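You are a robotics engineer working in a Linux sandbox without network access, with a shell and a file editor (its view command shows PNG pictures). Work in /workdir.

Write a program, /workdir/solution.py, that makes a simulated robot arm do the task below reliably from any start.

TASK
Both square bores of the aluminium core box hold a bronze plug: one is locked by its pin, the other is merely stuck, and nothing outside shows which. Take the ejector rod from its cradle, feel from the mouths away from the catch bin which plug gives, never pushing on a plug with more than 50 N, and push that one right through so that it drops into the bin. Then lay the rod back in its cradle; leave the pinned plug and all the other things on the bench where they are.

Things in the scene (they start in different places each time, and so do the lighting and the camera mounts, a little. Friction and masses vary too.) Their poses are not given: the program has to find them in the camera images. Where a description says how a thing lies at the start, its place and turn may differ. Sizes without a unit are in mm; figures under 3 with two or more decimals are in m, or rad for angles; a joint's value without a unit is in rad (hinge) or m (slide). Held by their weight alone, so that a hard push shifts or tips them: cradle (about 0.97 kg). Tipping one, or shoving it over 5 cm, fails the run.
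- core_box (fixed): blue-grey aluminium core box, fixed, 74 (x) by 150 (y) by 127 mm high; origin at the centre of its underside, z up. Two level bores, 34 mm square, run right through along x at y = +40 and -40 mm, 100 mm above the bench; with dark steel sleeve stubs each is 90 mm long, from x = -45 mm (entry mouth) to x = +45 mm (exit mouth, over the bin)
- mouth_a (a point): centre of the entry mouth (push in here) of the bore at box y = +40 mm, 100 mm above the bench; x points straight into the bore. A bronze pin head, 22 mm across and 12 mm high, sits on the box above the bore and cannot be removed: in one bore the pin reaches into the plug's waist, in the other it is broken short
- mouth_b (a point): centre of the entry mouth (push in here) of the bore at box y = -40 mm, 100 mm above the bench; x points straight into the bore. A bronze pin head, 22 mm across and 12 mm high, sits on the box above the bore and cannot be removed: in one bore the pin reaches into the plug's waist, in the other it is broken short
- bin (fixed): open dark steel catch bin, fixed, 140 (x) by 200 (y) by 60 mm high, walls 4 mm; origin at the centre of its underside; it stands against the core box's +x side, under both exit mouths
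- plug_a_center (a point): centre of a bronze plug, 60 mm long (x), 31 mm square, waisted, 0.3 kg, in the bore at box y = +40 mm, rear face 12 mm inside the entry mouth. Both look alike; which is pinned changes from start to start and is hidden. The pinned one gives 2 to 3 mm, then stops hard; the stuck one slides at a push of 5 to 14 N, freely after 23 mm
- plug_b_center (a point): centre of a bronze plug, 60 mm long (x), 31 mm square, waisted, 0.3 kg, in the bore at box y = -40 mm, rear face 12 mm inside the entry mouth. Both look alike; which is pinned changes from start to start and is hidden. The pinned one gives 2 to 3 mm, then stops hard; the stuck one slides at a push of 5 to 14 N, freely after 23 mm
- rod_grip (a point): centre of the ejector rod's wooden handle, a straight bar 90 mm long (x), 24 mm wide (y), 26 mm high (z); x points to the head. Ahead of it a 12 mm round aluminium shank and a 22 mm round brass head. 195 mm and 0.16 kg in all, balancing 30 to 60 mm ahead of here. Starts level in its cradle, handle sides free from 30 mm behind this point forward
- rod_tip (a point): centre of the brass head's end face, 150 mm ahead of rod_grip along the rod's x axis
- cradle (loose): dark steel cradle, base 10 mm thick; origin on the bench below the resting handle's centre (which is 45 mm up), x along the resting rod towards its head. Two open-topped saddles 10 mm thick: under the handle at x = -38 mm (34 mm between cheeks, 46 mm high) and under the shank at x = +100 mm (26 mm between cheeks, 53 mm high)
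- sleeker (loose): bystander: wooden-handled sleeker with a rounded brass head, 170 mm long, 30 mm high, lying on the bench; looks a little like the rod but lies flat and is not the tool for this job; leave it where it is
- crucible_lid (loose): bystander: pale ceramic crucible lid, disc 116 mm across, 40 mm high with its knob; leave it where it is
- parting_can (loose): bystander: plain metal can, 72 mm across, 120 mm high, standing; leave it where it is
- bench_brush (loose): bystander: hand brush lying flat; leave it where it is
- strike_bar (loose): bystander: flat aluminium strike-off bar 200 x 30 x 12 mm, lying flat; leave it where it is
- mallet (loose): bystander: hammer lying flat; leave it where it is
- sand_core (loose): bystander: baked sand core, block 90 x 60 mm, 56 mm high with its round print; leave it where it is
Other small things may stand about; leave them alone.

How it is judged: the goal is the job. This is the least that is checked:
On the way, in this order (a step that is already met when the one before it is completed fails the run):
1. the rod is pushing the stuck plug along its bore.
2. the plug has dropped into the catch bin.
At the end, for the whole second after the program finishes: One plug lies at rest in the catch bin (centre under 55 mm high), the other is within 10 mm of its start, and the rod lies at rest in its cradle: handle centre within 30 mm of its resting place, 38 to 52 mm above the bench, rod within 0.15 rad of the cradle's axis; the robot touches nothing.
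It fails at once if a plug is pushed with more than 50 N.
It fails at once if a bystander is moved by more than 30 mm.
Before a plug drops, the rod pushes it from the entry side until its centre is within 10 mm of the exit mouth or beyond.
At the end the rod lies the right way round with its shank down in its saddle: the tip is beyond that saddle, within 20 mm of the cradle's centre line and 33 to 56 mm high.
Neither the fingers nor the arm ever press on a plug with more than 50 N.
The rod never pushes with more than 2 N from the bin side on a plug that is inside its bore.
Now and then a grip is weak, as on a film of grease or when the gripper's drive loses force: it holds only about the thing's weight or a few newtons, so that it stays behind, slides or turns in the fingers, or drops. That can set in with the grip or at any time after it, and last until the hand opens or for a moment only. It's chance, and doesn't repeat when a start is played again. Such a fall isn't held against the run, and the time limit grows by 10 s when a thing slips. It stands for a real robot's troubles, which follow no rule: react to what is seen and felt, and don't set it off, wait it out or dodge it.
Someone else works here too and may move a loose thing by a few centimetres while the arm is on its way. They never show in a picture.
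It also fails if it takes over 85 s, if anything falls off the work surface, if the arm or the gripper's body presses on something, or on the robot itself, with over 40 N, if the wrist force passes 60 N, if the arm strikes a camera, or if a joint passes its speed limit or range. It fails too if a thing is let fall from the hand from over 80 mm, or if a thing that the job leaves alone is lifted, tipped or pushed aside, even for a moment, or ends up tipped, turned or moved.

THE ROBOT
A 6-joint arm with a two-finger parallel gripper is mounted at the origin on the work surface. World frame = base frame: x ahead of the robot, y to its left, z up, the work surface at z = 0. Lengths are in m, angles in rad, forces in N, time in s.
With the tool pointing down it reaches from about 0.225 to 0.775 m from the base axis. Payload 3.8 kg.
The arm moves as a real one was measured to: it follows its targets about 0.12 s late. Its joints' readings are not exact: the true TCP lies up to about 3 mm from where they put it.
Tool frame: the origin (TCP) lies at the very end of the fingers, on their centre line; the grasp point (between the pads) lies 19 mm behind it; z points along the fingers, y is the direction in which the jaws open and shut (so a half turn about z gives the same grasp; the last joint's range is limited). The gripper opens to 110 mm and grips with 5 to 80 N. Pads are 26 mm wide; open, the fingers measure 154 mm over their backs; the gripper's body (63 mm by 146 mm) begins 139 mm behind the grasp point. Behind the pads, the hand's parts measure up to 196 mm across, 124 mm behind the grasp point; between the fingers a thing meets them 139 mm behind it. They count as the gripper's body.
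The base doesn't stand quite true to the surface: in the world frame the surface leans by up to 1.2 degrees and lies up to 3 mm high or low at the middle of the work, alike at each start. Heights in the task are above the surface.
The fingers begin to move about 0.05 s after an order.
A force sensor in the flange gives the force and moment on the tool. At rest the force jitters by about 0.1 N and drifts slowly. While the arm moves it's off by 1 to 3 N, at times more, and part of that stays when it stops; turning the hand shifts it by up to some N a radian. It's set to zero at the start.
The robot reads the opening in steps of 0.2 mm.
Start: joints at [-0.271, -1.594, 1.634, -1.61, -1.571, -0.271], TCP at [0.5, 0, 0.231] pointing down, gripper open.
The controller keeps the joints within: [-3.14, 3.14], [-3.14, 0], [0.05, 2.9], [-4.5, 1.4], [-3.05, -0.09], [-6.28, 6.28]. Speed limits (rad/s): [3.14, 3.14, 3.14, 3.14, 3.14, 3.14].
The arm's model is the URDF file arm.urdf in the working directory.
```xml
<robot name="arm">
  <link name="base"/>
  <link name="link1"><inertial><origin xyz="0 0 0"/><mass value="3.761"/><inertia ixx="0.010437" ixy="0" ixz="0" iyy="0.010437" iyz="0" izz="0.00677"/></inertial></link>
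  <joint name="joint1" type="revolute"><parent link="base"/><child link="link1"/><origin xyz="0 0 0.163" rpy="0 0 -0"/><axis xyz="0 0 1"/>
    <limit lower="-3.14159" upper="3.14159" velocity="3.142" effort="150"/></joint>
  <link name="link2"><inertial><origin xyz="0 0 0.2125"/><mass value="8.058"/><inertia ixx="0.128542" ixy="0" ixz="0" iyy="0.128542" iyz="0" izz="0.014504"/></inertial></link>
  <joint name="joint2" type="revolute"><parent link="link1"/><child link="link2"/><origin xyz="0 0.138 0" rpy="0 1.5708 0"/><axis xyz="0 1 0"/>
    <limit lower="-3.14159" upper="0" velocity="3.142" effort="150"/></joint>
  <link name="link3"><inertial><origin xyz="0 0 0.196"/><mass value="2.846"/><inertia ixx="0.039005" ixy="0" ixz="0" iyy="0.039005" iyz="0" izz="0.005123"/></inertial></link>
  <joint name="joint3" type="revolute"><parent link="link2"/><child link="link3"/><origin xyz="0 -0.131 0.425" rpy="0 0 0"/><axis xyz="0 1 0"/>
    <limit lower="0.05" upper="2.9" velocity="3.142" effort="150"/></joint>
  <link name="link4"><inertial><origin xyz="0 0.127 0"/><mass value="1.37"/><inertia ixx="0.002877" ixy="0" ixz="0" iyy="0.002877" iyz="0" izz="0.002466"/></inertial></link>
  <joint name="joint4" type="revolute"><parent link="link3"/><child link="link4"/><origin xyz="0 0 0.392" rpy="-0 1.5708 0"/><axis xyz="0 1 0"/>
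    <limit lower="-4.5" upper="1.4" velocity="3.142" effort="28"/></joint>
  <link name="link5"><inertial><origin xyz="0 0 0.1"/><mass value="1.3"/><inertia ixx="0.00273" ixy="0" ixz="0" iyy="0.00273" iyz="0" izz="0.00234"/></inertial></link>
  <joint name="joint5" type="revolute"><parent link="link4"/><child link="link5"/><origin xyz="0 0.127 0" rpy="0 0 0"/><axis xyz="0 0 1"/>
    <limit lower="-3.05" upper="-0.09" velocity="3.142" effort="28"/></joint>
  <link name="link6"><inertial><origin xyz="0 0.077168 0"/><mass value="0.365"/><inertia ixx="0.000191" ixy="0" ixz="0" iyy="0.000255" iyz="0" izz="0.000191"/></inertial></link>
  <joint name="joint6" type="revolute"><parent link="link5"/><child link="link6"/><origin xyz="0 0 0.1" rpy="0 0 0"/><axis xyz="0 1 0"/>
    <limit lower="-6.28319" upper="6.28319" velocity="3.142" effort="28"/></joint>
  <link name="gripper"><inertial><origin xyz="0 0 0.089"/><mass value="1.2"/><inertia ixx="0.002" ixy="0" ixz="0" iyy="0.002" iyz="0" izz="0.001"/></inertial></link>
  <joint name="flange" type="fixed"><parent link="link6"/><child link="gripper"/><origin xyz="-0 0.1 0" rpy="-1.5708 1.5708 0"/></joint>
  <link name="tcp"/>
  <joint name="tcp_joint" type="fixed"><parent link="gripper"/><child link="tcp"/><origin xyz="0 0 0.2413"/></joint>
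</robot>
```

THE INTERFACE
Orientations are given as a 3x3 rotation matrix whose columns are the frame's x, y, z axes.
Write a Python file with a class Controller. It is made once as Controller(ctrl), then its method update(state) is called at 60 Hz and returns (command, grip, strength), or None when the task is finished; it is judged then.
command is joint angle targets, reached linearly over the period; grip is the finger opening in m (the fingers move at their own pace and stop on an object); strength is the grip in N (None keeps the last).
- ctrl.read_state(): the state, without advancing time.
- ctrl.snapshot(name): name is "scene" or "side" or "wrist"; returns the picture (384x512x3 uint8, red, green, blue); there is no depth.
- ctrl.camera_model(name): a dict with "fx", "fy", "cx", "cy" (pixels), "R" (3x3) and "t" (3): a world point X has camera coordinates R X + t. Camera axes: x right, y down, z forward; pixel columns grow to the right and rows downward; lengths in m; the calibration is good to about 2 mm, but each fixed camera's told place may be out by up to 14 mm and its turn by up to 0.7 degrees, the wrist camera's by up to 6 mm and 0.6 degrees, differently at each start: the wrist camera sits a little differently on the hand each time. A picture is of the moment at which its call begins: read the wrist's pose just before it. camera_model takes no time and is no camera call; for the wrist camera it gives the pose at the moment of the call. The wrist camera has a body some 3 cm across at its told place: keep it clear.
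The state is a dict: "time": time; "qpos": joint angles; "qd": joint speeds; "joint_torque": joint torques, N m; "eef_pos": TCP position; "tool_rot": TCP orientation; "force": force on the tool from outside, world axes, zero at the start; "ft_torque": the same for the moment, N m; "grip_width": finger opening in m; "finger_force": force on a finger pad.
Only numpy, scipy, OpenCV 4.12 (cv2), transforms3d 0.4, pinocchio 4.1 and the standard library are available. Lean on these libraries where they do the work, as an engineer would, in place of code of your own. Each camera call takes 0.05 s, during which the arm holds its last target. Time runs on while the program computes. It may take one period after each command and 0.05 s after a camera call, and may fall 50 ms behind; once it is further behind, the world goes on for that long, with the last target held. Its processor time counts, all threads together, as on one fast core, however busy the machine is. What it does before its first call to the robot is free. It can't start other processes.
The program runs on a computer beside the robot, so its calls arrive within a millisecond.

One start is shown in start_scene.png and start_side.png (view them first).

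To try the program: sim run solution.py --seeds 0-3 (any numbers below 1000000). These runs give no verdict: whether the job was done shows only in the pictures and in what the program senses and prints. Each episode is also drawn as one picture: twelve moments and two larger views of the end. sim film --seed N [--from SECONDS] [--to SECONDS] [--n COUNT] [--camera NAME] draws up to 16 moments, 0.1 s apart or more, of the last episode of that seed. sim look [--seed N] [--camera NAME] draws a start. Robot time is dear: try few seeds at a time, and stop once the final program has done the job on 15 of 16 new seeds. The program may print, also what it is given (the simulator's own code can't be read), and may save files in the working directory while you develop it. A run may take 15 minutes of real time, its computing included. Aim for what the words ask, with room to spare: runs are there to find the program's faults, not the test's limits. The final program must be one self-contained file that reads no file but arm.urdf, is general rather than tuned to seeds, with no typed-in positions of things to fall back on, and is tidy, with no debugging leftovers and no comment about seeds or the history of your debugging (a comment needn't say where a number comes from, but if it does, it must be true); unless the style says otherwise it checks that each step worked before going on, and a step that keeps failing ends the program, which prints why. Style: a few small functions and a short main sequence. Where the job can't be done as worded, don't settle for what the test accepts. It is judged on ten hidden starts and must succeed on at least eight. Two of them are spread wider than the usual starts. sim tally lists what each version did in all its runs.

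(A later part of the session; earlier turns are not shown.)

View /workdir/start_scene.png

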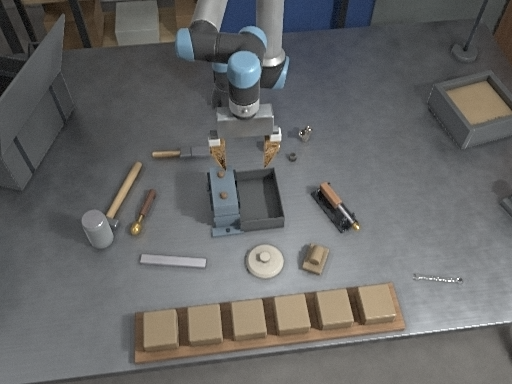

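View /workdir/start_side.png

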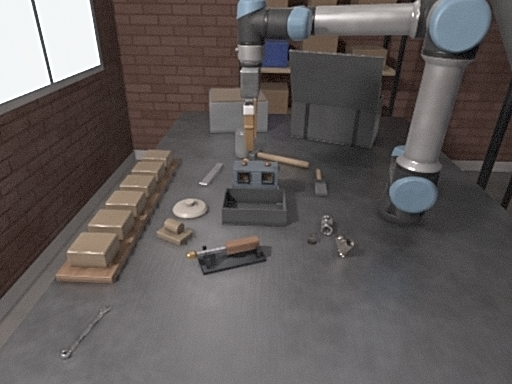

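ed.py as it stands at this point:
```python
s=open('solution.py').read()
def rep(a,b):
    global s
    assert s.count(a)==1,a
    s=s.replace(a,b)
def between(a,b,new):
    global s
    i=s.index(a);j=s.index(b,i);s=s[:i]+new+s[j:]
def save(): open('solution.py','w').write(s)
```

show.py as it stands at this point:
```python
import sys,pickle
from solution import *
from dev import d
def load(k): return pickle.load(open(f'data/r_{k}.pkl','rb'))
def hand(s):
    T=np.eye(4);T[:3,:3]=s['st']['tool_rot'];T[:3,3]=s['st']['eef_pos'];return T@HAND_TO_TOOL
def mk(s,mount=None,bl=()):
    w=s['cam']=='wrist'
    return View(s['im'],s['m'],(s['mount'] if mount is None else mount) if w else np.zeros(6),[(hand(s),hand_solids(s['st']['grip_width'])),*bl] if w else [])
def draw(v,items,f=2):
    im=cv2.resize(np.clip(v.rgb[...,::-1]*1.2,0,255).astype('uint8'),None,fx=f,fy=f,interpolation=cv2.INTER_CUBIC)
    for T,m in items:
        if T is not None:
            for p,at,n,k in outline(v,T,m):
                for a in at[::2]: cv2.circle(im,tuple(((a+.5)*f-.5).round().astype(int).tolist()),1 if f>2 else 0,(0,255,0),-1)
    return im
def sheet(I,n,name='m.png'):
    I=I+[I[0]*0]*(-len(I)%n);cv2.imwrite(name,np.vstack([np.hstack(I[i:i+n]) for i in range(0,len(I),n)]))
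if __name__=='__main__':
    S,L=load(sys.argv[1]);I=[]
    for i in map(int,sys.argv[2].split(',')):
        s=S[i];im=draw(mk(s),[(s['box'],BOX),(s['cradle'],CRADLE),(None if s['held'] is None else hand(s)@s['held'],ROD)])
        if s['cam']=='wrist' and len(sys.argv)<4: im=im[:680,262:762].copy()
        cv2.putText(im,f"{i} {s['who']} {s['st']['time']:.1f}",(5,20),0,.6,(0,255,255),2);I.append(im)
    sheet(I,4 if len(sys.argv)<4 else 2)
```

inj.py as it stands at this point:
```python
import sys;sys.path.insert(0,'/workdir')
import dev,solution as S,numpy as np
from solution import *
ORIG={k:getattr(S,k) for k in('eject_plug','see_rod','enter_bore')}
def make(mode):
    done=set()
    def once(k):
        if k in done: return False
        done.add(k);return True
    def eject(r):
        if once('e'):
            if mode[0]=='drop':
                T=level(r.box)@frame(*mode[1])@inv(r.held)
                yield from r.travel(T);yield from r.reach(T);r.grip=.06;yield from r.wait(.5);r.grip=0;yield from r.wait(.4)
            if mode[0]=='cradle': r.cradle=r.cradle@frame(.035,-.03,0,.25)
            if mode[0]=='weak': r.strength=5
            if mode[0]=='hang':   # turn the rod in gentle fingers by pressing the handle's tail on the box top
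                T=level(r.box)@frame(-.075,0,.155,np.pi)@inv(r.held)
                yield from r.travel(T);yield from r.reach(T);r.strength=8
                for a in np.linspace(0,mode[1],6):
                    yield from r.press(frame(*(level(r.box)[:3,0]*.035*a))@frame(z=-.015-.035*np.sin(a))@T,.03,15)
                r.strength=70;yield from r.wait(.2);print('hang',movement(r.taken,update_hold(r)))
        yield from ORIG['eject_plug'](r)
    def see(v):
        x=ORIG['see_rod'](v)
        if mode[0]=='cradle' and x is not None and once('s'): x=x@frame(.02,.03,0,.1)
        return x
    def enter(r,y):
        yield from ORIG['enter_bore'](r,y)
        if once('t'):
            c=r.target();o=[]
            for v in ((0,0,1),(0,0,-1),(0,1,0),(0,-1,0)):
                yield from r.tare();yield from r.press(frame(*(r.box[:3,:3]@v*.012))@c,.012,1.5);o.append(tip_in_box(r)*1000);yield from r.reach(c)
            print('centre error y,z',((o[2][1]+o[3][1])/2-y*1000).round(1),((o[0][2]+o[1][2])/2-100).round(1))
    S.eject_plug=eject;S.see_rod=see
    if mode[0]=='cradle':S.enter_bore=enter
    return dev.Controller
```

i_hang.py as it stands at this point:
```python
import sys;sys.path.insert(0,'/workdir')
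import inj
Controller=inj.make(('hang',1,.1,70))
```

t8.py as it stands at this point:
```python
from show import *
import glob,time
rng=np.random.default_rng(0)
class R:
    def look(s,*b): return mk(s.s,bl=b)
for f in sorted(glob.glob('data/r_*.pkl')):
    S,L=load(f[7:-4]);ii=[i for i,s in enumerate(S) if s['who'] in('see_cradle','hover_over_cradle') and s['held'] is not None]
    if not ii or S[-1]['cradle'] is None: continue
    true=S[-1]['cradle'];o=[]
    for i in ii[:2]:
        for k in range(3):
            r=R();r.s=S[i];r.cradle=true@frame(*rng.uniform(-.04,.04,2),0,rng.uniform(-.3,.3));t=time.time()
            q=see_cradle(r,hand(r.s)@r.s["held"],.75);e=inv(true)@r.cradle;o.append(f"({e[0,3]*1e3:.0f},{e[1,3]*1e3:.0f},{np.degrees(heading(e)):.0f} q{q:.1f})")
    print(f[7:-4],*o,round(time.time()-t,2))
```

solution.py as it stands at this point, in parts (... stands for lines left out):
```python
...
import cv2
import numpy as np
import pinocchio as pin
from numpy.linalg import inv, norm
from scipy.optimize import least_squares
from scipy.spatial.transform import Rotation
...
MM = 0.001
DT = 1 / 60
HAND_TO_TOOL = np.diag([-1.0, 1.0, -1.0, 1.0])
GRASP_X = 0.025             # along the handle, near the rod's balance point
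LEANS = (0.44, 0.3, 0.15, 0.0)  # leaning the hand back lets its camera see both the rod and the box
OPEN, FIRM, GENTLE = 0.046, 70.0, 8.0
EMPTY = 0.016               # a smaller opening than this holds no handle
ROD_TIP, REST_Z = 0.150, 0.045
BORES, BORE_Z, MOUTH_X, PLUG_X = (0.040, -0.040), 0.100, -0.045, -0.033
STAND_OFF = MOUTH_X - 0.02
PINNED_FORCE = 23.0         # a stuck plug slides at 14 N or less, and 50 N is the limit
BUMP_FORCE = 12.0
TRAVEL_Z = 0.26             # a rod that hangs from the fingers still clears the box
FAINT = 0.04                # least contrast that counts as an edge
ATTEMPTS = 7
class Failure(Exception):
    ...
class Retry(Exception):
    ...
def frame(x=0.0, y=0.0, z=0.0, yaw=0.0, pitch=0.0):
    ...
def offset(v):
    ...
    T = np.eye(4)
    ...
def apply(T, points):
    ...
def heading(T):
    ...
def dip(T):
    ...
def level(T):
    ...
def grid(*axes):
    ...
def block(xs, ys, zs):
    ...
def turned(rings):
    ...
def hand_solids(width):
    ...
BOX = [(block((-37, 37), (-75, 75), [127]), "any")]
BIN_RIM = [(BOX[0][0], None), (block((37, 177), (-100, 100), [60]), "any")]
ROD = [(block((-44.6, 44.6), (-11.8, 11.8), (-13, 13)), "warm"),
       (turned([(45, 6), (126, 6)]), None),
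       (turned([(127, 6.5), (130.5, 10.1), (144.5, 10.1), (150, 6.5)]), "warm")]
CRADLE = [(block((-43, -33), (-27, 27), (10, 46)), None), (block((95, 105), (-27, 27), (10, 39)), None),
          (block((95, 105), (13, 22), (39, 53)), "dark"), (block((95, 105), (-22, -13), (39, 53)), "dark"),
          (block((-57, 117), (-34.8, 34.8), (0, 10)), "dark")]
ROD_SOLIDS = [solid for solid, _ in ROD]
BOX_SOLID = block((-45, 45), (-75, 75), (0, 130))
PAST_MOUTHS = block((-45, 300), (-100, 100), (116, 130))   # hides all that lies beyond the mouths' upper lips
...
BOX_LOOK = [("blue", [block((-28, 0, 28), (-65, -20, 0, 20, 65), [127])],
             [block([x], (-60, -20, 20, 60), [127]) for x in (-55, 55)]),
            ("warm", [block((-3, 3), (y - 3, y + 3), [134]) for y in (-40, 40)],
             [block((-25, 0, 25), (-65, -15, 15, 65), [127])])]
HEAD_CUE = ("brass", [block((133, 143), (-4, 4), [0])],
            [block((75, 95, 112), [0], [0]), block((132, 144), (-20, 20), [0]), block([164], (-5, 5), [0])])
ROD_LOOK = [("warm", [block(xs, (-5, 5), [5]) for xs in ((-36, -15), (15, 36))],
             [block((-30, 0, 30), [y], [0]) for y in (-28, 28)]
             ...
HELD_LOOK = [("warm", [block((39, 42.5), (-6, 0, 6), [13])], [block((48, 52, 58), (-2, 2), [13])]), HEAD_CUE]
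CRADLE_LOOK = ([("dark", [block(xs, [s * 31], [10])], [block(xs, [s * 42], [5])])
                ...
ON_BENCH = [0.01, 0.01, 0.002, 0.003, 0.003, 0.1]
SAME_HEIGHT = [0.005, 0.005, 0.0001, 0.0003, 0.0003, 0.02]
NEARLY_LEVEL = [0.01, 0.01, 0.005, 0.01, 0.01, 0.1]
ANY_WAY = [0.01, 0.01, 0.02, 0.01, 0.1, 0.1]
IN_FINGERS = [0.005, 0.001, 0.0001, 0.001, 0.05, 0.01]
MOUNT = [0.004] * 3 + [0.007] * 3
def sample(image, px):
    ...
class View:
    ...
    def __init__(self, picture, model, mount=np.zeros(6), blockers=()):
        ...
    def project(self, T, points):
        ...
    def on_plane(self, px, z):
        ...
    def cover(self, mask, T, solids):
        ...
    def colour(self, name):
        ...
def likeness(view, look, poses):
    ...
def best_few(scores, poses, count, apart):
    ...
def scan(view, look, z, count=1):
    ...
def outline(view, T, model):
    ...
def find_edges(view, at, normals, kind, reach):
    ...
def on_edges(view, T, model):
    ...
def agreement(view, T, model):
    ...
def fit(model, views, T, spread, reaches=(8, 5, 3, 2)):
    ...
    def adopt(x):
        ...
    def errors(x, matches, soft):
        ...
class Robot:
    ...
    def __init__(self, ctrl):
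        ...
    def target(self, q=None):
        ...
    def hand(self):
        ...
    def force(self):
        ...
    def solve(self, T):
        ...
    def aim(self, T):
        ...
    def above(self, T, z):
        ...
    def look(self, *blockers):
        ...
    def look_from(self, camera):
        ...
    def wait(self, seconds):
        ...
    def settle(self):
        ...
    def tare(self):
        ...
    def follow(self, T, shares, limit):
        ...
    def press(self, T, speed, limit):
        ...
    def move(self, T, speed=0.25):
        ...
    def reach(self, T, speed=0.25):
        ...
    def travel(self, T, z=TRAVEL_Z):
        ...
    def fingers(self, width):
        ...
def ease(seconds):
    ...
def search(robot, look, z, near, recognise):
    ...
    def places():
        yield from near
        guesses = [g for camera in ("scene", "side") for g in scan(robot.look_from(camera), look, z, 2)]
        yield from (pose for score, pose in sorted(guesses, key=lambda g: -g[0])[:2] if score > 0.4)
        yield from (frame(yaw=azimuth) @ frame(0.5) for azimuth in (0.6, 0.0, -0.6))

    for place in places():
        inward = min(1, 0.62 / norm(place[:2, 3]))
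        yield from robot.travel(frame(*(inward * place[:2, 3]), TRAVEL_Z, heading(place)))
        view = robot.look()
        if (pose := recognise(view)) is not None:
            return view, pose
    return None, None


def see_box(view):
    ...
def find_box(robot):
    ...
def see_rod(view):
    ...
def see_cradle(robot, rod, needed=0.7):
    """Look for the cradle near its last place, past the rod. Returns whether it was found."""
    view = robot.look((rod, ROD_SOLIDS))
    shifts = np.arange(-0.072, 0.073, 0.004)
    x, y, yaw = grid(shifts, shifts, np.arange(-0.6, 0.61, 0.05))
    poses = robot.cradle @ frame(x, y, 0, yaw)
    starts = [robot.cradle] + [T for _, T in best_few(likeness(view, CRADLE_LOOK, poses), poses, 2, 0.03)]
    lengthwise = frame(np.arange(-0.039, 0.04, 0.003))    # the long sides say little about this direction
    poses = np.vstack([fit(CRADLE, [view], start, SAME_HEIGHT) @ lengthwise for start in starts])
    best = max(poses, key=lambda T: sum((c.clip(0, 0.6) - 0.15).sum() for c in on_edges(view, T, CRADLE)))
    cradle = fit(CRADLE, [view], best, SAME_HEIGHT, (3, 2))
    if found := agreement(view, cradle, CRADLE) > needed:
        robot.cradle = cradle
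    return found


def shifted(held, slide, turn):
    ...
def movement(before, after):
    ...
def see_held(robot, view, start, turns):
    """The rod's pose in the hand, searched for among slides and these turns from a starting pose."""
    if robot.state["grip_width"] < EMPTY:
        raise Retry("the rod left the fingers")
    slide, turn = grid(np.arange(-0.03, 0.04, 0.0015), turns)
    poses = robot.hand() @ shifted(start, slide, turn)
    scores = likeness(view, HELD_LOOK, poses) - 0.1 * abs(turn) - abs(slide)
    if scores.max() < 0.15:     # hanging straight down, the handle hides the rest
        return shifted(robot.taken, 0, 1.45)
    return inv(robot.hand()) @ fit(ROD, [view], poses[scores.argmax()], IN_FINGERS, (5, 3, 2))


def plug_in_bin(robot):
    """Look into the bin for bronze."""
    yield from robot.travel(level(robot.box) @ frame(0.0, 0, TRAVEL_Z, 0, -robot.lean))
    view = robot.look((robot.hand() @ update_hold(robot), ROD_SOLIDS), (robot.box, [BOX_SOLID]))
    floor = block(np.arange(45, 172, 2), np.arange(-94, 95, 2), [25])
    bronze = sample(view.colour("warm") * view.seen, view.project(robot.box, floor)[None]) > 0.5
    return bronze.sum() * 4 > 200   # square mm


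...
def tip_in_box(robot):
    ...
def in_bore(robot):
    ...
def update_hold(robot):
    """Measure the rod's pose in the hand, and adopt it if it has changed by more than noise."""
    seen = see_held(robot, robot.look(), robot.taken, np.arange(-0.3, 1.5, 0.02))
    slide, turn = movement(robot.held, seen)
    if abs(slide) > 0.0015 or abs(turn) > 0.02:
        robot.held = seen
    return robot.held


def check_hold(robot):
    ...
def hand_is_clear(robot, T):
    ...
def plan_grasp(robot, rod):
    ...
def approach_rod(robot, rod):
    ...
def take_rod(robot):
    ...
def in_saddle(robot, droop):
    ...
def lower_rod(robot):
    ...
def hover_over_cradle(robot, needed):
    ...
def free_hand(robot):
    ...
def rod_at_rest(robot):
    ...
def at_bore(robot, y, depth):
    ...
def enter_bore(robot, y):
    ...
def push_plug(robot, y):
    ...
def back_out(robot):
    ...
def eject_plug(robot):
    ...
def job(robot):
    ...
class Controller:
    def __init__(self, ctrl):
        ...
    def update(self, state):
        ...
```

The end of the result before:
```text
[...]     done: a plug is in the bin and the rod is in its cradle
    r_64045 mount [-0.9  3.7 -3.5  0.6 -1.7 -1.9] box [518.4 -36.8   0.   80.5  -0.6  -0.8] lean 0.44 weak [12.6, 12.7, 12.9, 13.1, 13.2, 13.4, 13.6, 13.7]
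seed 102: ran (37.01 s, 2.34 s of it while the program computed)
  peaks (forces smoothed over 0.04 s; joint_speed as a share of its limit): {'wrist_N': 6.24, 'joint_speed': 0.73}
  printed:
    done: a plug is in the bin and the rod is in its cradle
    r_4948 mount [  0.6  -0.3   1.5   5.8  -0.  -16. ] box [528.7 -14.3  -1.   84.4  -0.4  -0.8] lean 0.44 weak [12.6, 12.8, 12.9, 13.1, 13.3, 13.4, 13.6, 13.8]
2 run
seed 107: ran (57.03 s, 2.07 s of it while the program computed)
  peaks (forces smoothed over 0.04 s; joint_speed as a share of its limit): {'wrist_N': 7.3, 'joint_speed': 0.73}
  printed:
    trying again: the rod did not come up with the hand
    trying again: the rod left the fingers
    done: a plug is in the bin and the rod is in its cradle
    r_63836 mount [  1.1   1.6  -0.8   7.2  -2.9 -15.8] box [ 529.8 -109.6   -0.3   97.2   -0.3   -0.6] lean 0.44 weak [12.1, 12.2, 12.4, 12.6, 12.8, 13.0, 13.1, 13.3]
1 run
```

```bash
cd /workdir; python - <<'E'
from ed import *
between("    lengthwise = frame(","    if found :=",'''    candidates = [fit(CRADLE, [view], start, SAME_HEIGHT) for start in starts]
    for _ in range(2):      # the long sides say little about the place along them, so try many
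        poses = np.vstack([T @ frame(np.arange(-0.039, 0.04, 0.003)) for T in candidates])
        best = max(poses, key=lambda T: sum((c.clip(0, 0.6) - 0.15).sum() for c in on_edges(view, T, CRADLE)))
        cradle = fit(CRADLE, [view], best, SAME_HEIGHT, (3, 2))
        candidates = [cradle]
''')
save()
s=open('inj.py').read()
i=s.index("            if mode[0]=='hang'");j=s.index("        yield from ORIG['eject_plug']")
s=s[:i]+'''            if mode[0]=='hang':
                for step in mode[1]:
                    a=1.35-step
                    T=level(r.box)@frame(-.037-.125*np.cos(a)-.014,0,.175,0,a)@frame(-.025)@inv(r.held)
                    yield from r.travel(T);yield from r.reach(T);r.strength=7
                    yield from r.press(frame(*(level(r.box)[:3,0]*(.125*(np.cos(a)-np.cos(1.35))+.004)))@T,.05,15)
                    r.strength=70;yield from r.reach(T);r.held=shifted(r.held,0,step)
                    yield from r.travel(level(r.box)@frame(-.2,0,.26,0,-r.lean));print('hang',movement(r.taken,update_hold(r)))
'''+s[j:]
open('inj.py','w').write(s)
E
OMP_NUM_THREADS=1 python t8.py | grep -E '63836|64045|9669'
mk(){ printf "import sys;sys.path.insert(0,'/workdir')\nimport inj\nController=inj.make($2)\n" > i_$1.py; }
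mk hang "('hang',(.7,))"; mk hang2 "('hang',(.7,.7))"
sim run i_hang.py --seeds 102 | grep -v drawn;  sim run i_hang2.py --seeds 103
```

```text
63836 (2,1,-0 q1.0) (2,1,-0 q1.0) (2,1,-0 q1.0) (0,-0,0 q1.0) (-0,-0,0 q1.0) (-0,-0,0 q1.0) 0.42
64045 (2,-1,-0 q1.0) (3,-1,-0 q1.0) (2,-1,-0 q1.0) (0,-0,0 q1.0) (0,-0,0 q1.0) (-0,-0,0 q1.0) 0.38
9669 (-1,2,-0 q1.0) (-1,2,-0 q1.0) (-1,2,-0 q1.0) (-0,-0,0 q1.0) (25,-1,17 q0.0) (0,-0,0 q1.0) 0.38
seed 102: ran (60.06 s, 3.32 s of it while the program computed)
  peaks (forces smoothed over 0.04 s; joint_speed as a share of its limit): {'wrist_N': 5.82, 'joint_speed': 0.73}
  printed:
    hang (np.float64(3.0736420109501706e-38), np.float64(0.7))
    trying again: the rod slid 0 mm and turned 0.70 rad in the fingers
    done: a plug is in the bin and the rod is in its cradle
    r_4948 mount [  0.6  -0.3   1.5   5.7   0.  -16.1] box [528.7 -14.4  -1.   84.4  -0.4  -0.8] lean 0.44 weak [16.7, 16.8, 17.0, 17.2, 17.3, 17.5, 17.7, 17.8]
1 run
seed 103: stopped at 33.00 s: the force at the wrist passed 60 N (33.0 s, 1.44 s of it while the program computed)
  peaks (forces smoothed over 0.04 s; joint_speed as a share of its limit): {'wrist_N': 67.69, 'joint_speed': 0.73}
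  printed:
    hang (np.float64(-0.0007647916416917293), np.float64(0.6788337816243954))
    hang (np.float64(-0.01562168478445928), np.float64(-0.00047314225568084387))
    trying again: the rod slid -16 mm and turned -0.00 rad in the fingers
seed 103 drawn, picture: /workdir/pics/film_38_103.png
1 run
```

```bash
cd /workdir; sim film --seed 103 --from 21 --to 33 --n 12 --camera side; grep -v likeness data/r_4948.txt | sed -n '/-- eject/,$p' | head -32 | cut -c1-100
```

```text
picture: /workdir/pics/part_0_103.png
12.67 -- eject>travel
15.65 -- eject
19.17 -- eject>travel
20.77 #13 see_held:fit [ 506.1 -241.9  292.4   83.5   39.3   -0.3] [0.77]
20.77 #13 update_hold:see_held [-0.2 -0.  -1.  -0.1 -0.4  0. ]
20.77 -- eject>eject_plug>travel
21.80 #14 see_held:fit [ 468.  -225.2  266.3   84.2   -0.8   -0.7] [0.77]
21.80 #14 update_hold:see_held [ 0.6 -0.1 -1.5 -0.1 -0.4  0. ]
21.80 -- free_hand>hover_over_cradle>travel
23.78 #15 see_held:fit [226.2 183.8 292.2  45.5  39.7  -0.3] [0.81]
23.78 #15 update_hold:see_held [ 0.4 -0.2 -1.  -0.1  0.   0. ]
23.83 #16 see_cradle:fit [396.5 254.8  -1.7  46.1  -0.   -0.2] [0.73]
23.83 #16 see_cradle:fit [396.4 254.9  -1.7  46.   -0.   -0.2] [0.73]
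23.83 #16 see_cradle:fit [358.1 214.3  -1.7  47.5  -0.   -0.2] [0.68]
23.83 #16 see_cradle:fit [396.5 254.8  -1.7  46.1  -0.   -0.2] [0.73]
23.83 #16 see_cradle:fit [396.5 254.8  -1.7  46.1  -0.   -0.2] [0.73]
23.78 -- free_hand>hover_over_cradle
25.57 #17 see_held:fit [394.7 256.6 182.   46.   40.   -0.3] [0.82]
25.57 #17 update_hold:see_held [ 0.4 -0.2 -1.  -0.1 -0.1  0. ]
25.62 #18 see_cradle:fit [394.7 254.8  -1.7  46.3  -0.   -0.2] [0.97]
25.62 #18 see_cradle:fit [393.4 256.   -1.7  45.2  -0.   -0.2] [1.0]
25.62 #18 see_cradle:fit [428.8 220.1  -1.5  80.6   0.1  -0.2] [0.39]
25.62 #18 see_cradle:fit [394.2 255.2  -1.7  45.9  -0.   -0.2] [0.97]
25.62 #18 see_cradle:fit [394.6 254.9  -1.7  46.2  -0.   -0.2] [0.97]
25.57 -- free_hand>lower_rod
30.27 -- free_hand
31.75 #19 see_rod:scan [(1.0, '[390. 250.  45.  45.   0.   0.]')]
31.75 #19 see_rod:fit [392.1 251.7  46.1  45.8   2.    0. ] [1.0]
31.75 -- take_rod>approach_rod
32.33 #20 approach_rod:fit [392.6 251.9  41.6  45.9   0.7  -0. ] [1.0]
33.23 #21 approach_rod:fit [392.5 252.2  42.1  46.   -0.1  -0.1] [1.0, 1.0]
34.25 #22 approach_rod:fit [392.3 252.5  42.   46.   -0.4  -0.2] [1.0, 1.0, 1.0]
```

View /workdir/pics/part_0_103.png

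```bash
cd /workdir; sim film --seed 103 --from 26 --to 33 --n 6 --camera wrist
```

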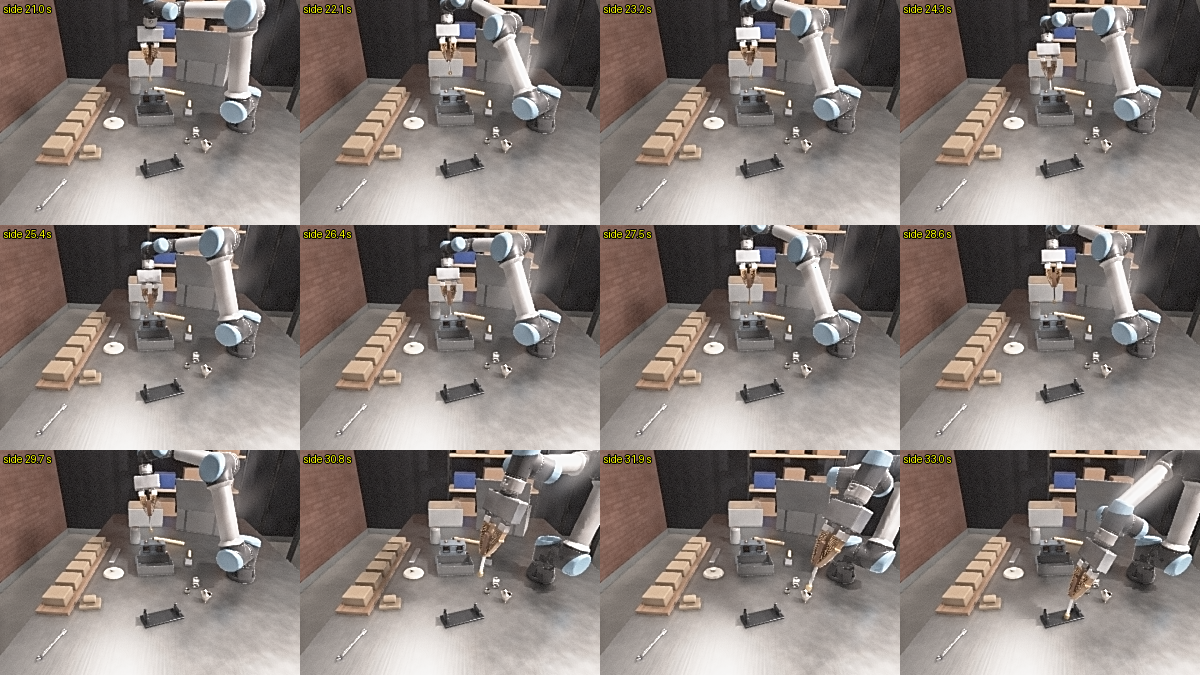

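```text
picture: /workdir/pics/part_1_103.png
```

View /workdir/pics/part_1_103.png

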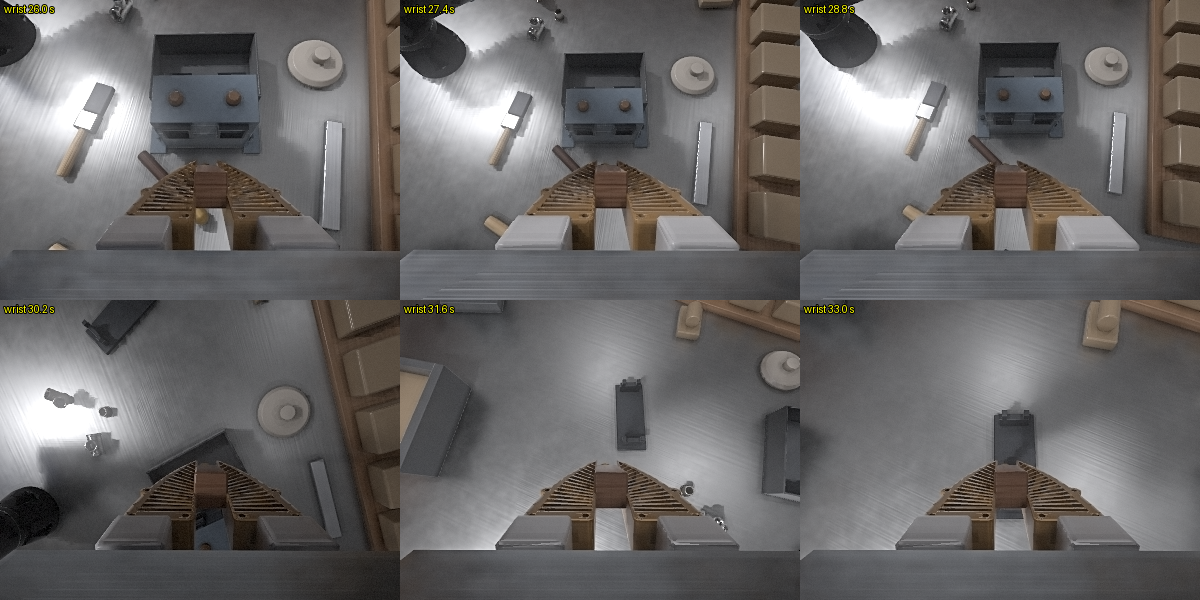

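```bash
cd /workdir; python - <<'E'
from ed import *
between("    if scores.max() < 0.15:","def plug_in_bin",'''    return inv(robot.hand()) @ fit(ROD, [view], poses[scores.argmax()], IN_FINGERS, (5, 3, 2))


''')
rep('''    seen = see_held(robot, robot.look(), robot.taken, np.arange(-0.3, 1.5, 0.02))
''','''    view = robot.look()
    seen = see_held(robot, view, robot.taken, np.arange(-0.3, 1.3, 0.02))
    rod = robot.hand() @ seen
    if likeness(view, [HEAD_CUE], rod[None]) < 0.5 and agreement(view, rod, ROD[1:]) < 0.6:
        seen = shifted(robot.taken, 0, 1.45)    # no head in sight: it hangs straight down behind the handle
''')
save()
E
cat > t10.py <<'E'
from show import *
import glob
class R:
    def hand(s): return hand(s.s)
o=[]
for f in sorted(glob.glob('data/r_*.pkl')):
    S,L=load(f[7:-4])
    for i,s in enumerate(S):
        if s['who']=='update_hold' and s['st']['grip_width']>.016:
            r=R();r.s=s;r.state=s['st'];v=mk(s);rod=hand(s)@see_held(r,v,s['held'],np.arange(-.3,1.3,.02))
            o.append((round(likeness(v,[HEAD_CUE],rod[None])[0],2),round(agreement(v,rod,ROD[1:]),2),f[7:-4],i))
print(len(o),sorted(o)[:6],sorted(o,key=lambda x:x[1])[:6])
E
OMP_NUM_THREADS=1 python t10.py | sed 's/np.float64//g'; sim run i_hang2.py --seeds 103,107
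```

```text
130 [((0.32), (0.71), '9669', 25), ((0.45), (1.0), '61494', 13), ((0.48), (1.0), '61494', 21), ((0.51), (0.97), '9669', 13), ((0.57), (1.0), '4948', 15), ((0.59), (1.0), '4948', 14)] [((0.32), (0.71), '9669', 25), ((0.77), (0.91), '24513', 16), ((0.77), (0.91), '63836', 38), ((1.0), (0.94), '41171', 54), ((0.76), (0.94), '63836', 18), ((1.01), (0.97), '18516', 18)]
seed 103: ran (29.73 s, 1.47 s of it while the program computed)
  peaks (forces smoothed over 0.04 s; joint_speed as a share of its limit): {'wrist_N': 3.47, 'joint_speed': 0.73}
  printed:
    hang (np.float64(-0.0007363165414602057), np.float64(0.6786518608547826))
    hang (np.float64(-3.600944298126459e-18), np.float64(1.45))
    stopped: the arm cannot reach [ 0.496 -0.312  0.105]
    r_24513 mount [  2.7   3.2   0.2  -1.2   1.2 -14.1] box [ 504.8 -135.4    0.7  100.3   -0.2   -0.6] lean 0.44 weak [18.1, 18.3, 18.4, 18.6, 18.8, 18.9, 19.1, 19.3]
seed 107: ran (29.18 s, 1.65 s of it while the program computed)
  peaks (forces smoothed over 0.04 s; joint_speed as a share of its limit): {'wrist_N': 3.69, 'joint_speed': 0.73}
  printed:
    hang (np.float64(-2.2350790913814135e-18), np.float64(0.6999999999999998))
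    hang (np.float64(-3.391905315184669e-18), np.float64(1.45))
    stopped: the arm cannot reach [ 0.511 -0.286  0.104]
    r_63836 mount [  1.2   1.8  -0.8   7.5  -2.8 -16. ] box [ 530.8 -109.3   -0.4   97.2   -0.4   -0.6] lean 0.44 weak [17.6, 17.8, 18.0, 18.1, 18.3, 18.5, 18.6, 18.8]
seed 103 drawn, picture: /workdir/pics/film_40_103.png
seed 107 drawn, picture: /workdir/pics/film_40_107.png
2 run
```

```bash
cd /workdir; sed -i "s/^        yield from ORIG\['eject_plug'\](r)/            if mode[0]=='hang': check_hold(r)\n&/" inj.py; sim run i_hang2.py --seeds 103,107
```

```text
seed 103: ran (72.64 s, 4.41 s of it while the program computed)
  peaks (forces smoothed over 0.04 s; joint_speed as a share of its limit): {'wrist_N': 10.15, 'joint_speed': 0.74}
  printed:
    hang (np.float64(-0.0008283634913469537), np.float64(0.6767238816292364))
    hang (np.float64(-3.600944298126459e-18), np.float64(1.45))
    trying again: the rod slid -0 mm and turned 1.45 rad in the fingers
    done: a plug is in the bin and the rod is in its cradle
    r_24513 mount [  2.6   3.1   0.3  -1.4   1.3 -13.8] box [ 504.  -135.5    0.7  100.4   -0.1   -0.6] lean 0.44 weak [17.9, 18.1, 18.2, 18.4, 18.6, 18.7, 18.9, 19.1]
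seed 107: ran (81.02 s, 5.43 s of it while the program computed)
  peaks (forces smoothed over 0.04 s; joint_speed as a share of its limit): {'wrist_N': 10.14, 'joint_speed': 0.73}
  printed:
    hang (np.float64(-2.6535793953997043e-18), np.float64(0.7))
    hang (np.float64(6.992849613311128e-18), np.float64(1.45))
    trying again: the rod slid 0 mm and turned 1.45 rad in the fingers
    trying again: the rod left the fingers
    done: a plug is in the bin and the rod is in its cradle
    r_63836 mount [  1.    1.6  -0.7   7.2  -2.6 -16. ] box [ 529.9 -109.3   -0.2   97.2   -0.4   -0.6] lean 0.44 weak [17.5, 17.7, 17.9, 18.0, 18.2, 18.4, 18.5, 18.7]
seed 103 drawn, picture: /workdir/pics/film_42_103.png
seed 107 drawn, picture: /workdir/pics/film_42_107.png
2 run
```

```bash
cd /workdir; grep -E -- '--|approach|held:fit' data/r_63836.txt | sed -n '/hover/,$p' | cut -c1-100 | head -50; grep -E -- '--|approach|held:fit' data/r_24513.txt | sed -n '/hover/,$p' | cut -c1-100 | head -16; sim film --seed 107 --from 33 --to 44 --n 12 --camera side
```

View /workdir/pics/film_42_107.png

```text
27.65 -- free_hand>hover_over_cradle>travel
29.92 #16 see_held:fit [346.2 207.7 277.5  36.6  -0.1  -0.3] [0.0]
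29.92 -- free_hand>hover_over_cradle
31.57 #18 see_held:fit [523.9 255.4 218.4  37.   12.1  -0.3] [0.3]
31.57 -- free_hand>lower_rod
36.67 -- free_hand
37.75 -- take_rod>search>travel
40.94 -- take_rod>approach_rod
42.23 #24 approach_rod:fit [548.  280.   27.7  30.7  -8.8   0.2] [0.75]
43.10 #25 approach_rod:fit [548.  280.1  29.2  30.4  -9.7   0.2] [1.0, 0.93]
44.08 #26 approach_rod:fit [548.1 280.2  29.5  30.3 -10.    0.2] [0.92, 0.96, 0.82]
44.08 -- take_rod
45.28 -- free_hand
46.70 -- take_rod>search>travel
49.99 -- take_rod>approach_rod>travel
51.40 -- take_rod>approach_rod
52.47 #33 approach_rod:fit [530.7 313.9  16.9   2.9 -16.6  -0.2] [1.0]
53.37 #34 approach_rod:fit [529.9 314.   20.8   2.8 -14.9  -0.1] [1.0, 1.0]
54.28 #35 approach_rod:fit [530.3 314.1  20.5   2.8 -15.3  -0. ] [1.0, 1.0, 1.0]
54.28 -- take_rod
55.45 #37 see_held:fit [529.3 313.7  45.7   2.5 -13.    0. ] [1.0]
55.45 -- eject>eject_plug>travel
59.10 #38 see_held:fit [ 516.7 -329.8  265.5   96.9    0.3   -0.6] [0.94]
59.10 -- eject>eject_plug>enter_bore
60.28 #39 see_held:fit [ 516.4 -329.4   97.9   96.9    0.6   -0.6] [1.0]
62.17 -- eject>eject_plug>push_plug
63.43 #41 see_held:fit [ 510.9 -293.2   98.2   96.7    0.7   -0.6] [0.94]
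64.75 #42 see_held:fit [ 509.7 -284.3   98.2   96.8    0.9   -0.6] [1.0]
65.60 #43 see_held:fit [ 508.3 -274.4   98.3   97.1    0.1   -0.6] [0.97]
66.58 #44 see_held:fit [ 505.3 -250.3   98.4   97.1   -0.    -0.6] [1.0]
67.73 #45 see_held:fit [ 502.  -221.1   98.6   96.7   -0.9   -0.6] [1.0]
67.73 -- eject>eject_plug>back_out
69.08 -- eject>eject_plug>plug_in_bin>travel
71.27 #46 see_held:fit [ 532.9 -137.9  266.7   96.6    4.1   -0.1] [0.97]
71.27 -- free_hand>hover_over_cradle>travel
73.20 #48 see_held:fit [356.  216.9 267.2  36.    4.1  -0.1] [0.97]
73.20 -- free_hand>hover_over_cradle
75.08 #50 see_held:fit [530.5 260.   91.4  36.6   3.9  -0.3] [0.9]
75.08 -- free_hand>lower_rod
77.85 -- free_hand
79.27 -- 
28.18 -- free_hand>hover_over_cradle>travel
30.95 #16 see_held:fit [201.2 351.1 277.5  23.4   0.   -0. ] [0.0]
30.95 -- free_hand>hover_over_cradle
32.77 #18 see_held:fit [384.2 355.4 212.2  24.1  -0.3  -0. ] [0.0]
32.77 -- free_hand>lower_rod
38.01 -- free_hand
39.09 -- take_rod>search>travel
42.32 -- take_rod>approach_rod
43.55 #24 approach_rod:fit [416.3 374.9  30.4  19.3  -8.7   0.1] [1.0]
44.48 #25 approach_rod:fit [416.4 374.9  30.4  19.3  -9.7   0.1] [1.0, 1.0]
45.48 #26 approach_rod:fit [416.5 374.9  30.6  19.2 -10.3   0.2] [1.0, 1.0, 1.0]
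45.48 -- take_rod
46.57 #28 see_held:fit [416.5 375.8  55.   18.7 -10.5   0.3] [1.0]
46.57 -- eject>eject_plug>travel
50.15 #29 see_held:fit [ 502.6 -354.3  264.3  100.1   -0.1   -0.5] [0.96]
50.15 -- eject>eject_plug>enter_bore
picture: /workdir/pics/part_2_107.png
```

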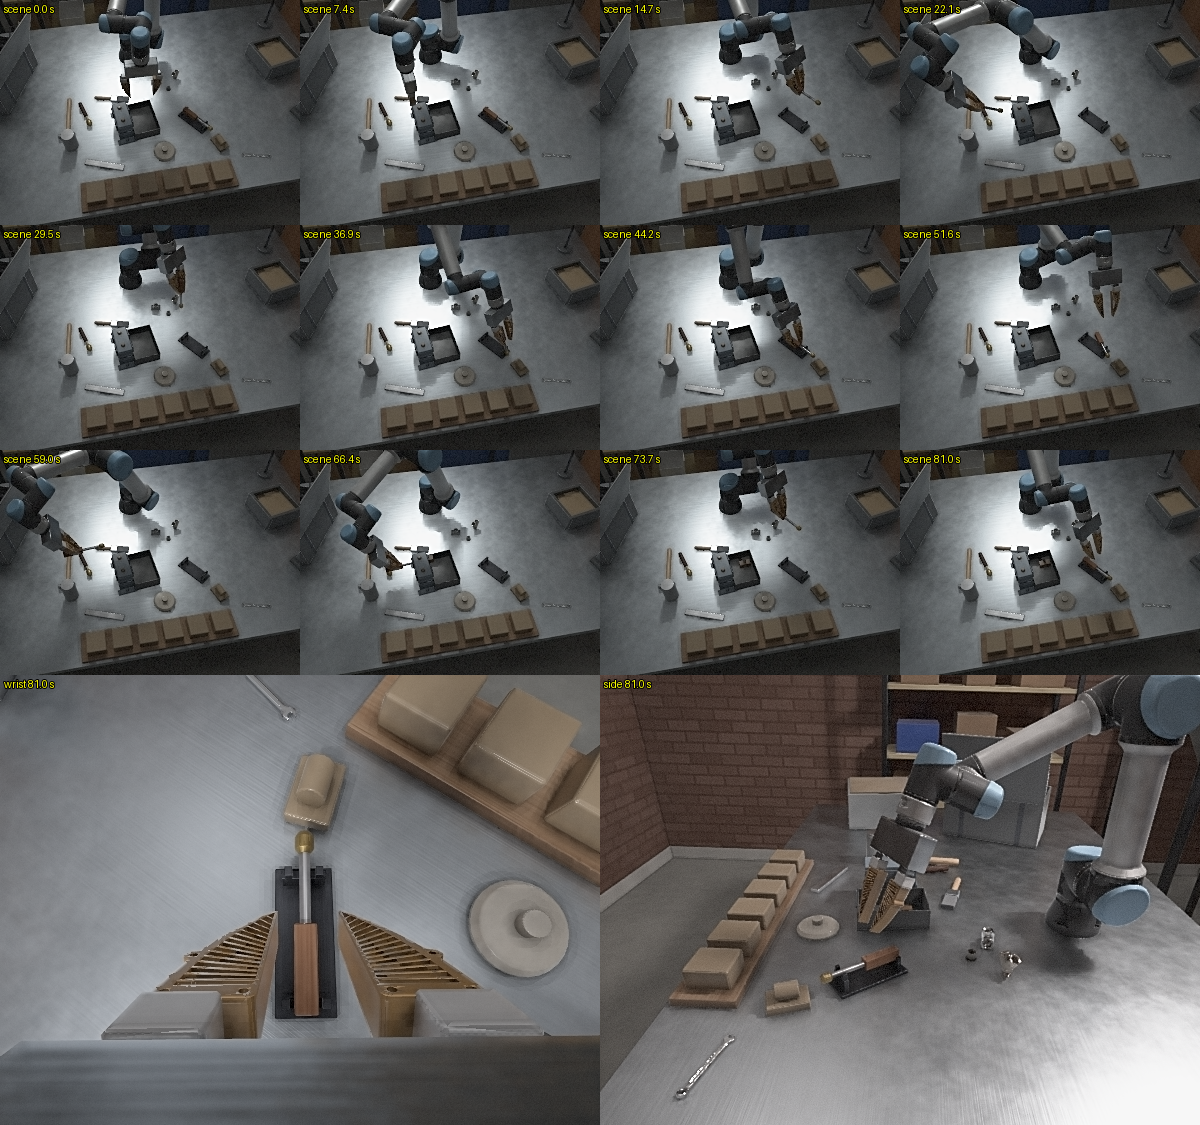

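```bash
cd /workdir; cat > t11.py <<'E'
from show import *
S,L=load(sys.argv[1]);C=S[-1]['cradle'];np.set_printoptions(precision=1,suppress=True)
for st,q,name,z,box,held in [l for l in L if 'lower' in l[2] and l[0]['time']<45][::9]:
    print(f"{st['time']:.2f}",(inv(C)@hand({'st':st})@frame(z=.019))[:3,3]*1000,C[:3,:3].T@(st['force']-z),round(st['finger_force']))
E
python t11.py 63836; python show.py 63836 18,19,20,23
```

View /workdir/m.png

```text
31.57 [ 24.7   0.7 213.3] [-0.4  0.5 -0.1] 70
32.08 [ 25.5   0.6 212.9] [-1.3  0.1  0.3] 70
32.23 [ 37.3   0.4 206.2] [-1.1 -0.4  1.4] 70
32.38 [ 64.8   0.2 189.5] [ 0.   1.9 -0.6] 70
32.53 [ 92.4   0.2 172. ] [ 1.3 -0.  -0. ] 70
32.68 [104.2   0.3 164.2] [ 0.3  0.5 -0.9] 70
32.83 [106.    0.3 163.5] [-0.4  0.6 -0.2] 70
32.98 [106.2   0.2 163.5] [-0.5  0.5 -0.5] 70
33.13 [106.3   0.2 162.4] [-0.   0.3  0.8] 70
33.28 [106.1   0.3 157.7] [-0.1 -0.6  1.3] 70
33.43 [106.1   0.2 152.5] [0.3 0.2 0.6] 70
33.58 [106.    0.3 147.2] [ 0.6 -0.2 -0. ] 70
33.73 [105.9   0.3 142. ] [ 0.5 -0.4  0.1] 70
33.88 [105.9   0.3 138.9] [-0.1 -0.4  0. ] 70
34.03 [103.5   0.3 137.5] [ 0.5 -0.3  0.1] 70
34.18 [ 98.9   0.4 135.6] [ 0.9 -0.2  0.2] 70
34.33 [ 95.1   0.3 134.6] [-0.5  0.   6. ] 70
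34.48 [ 96.6   0.3 135. ] [0.3 0.1 1. ] 70
34.63 [ 95.5   0.3 134.2] [0.1 0.4 4.3] 8
34.78 [ 92.5   0.2 133.1] [-2.   0.1 10. ] 8
34.93 [ 94.    0.2 133.9] [0.2 0.5 3.2] 8
35.08 [ 93.1   0.2 133.4] [ 0.1 -0.2  8.2] 8
35.23 [ 93.    0.2 133.7] [0.7 0.  3.8] 8
35.38 [ 93.4   0.1 133.8] [0.6 0.4 3.9] 8
35.53 [ 92.3   0.1 133.3] [-0.3  0.2  5.9] 8
35.68 [ 93.3   0.1 133.9] [0.6 0.1 2.1] 8
35.83 [ 92.2  -0.  133. ] [-1.5  0.4 11.1] 8
35.98 [ 93.    0.1 133.9] [0.6 0.5 2. ] 8
36.13 [ 92.6   0.  133.4] [-0.3  0.4  8. ] 8
36.28 [ 92.9   0.  133.8] [0.3 0.1 1.6] 8
36.43 [ 92.9  -0.  133.8] [0.4 0.1 4.1] 8
36.58 [ 92.8  -0.  133.8] [ 0.4 -0.3  2.7] 8
```

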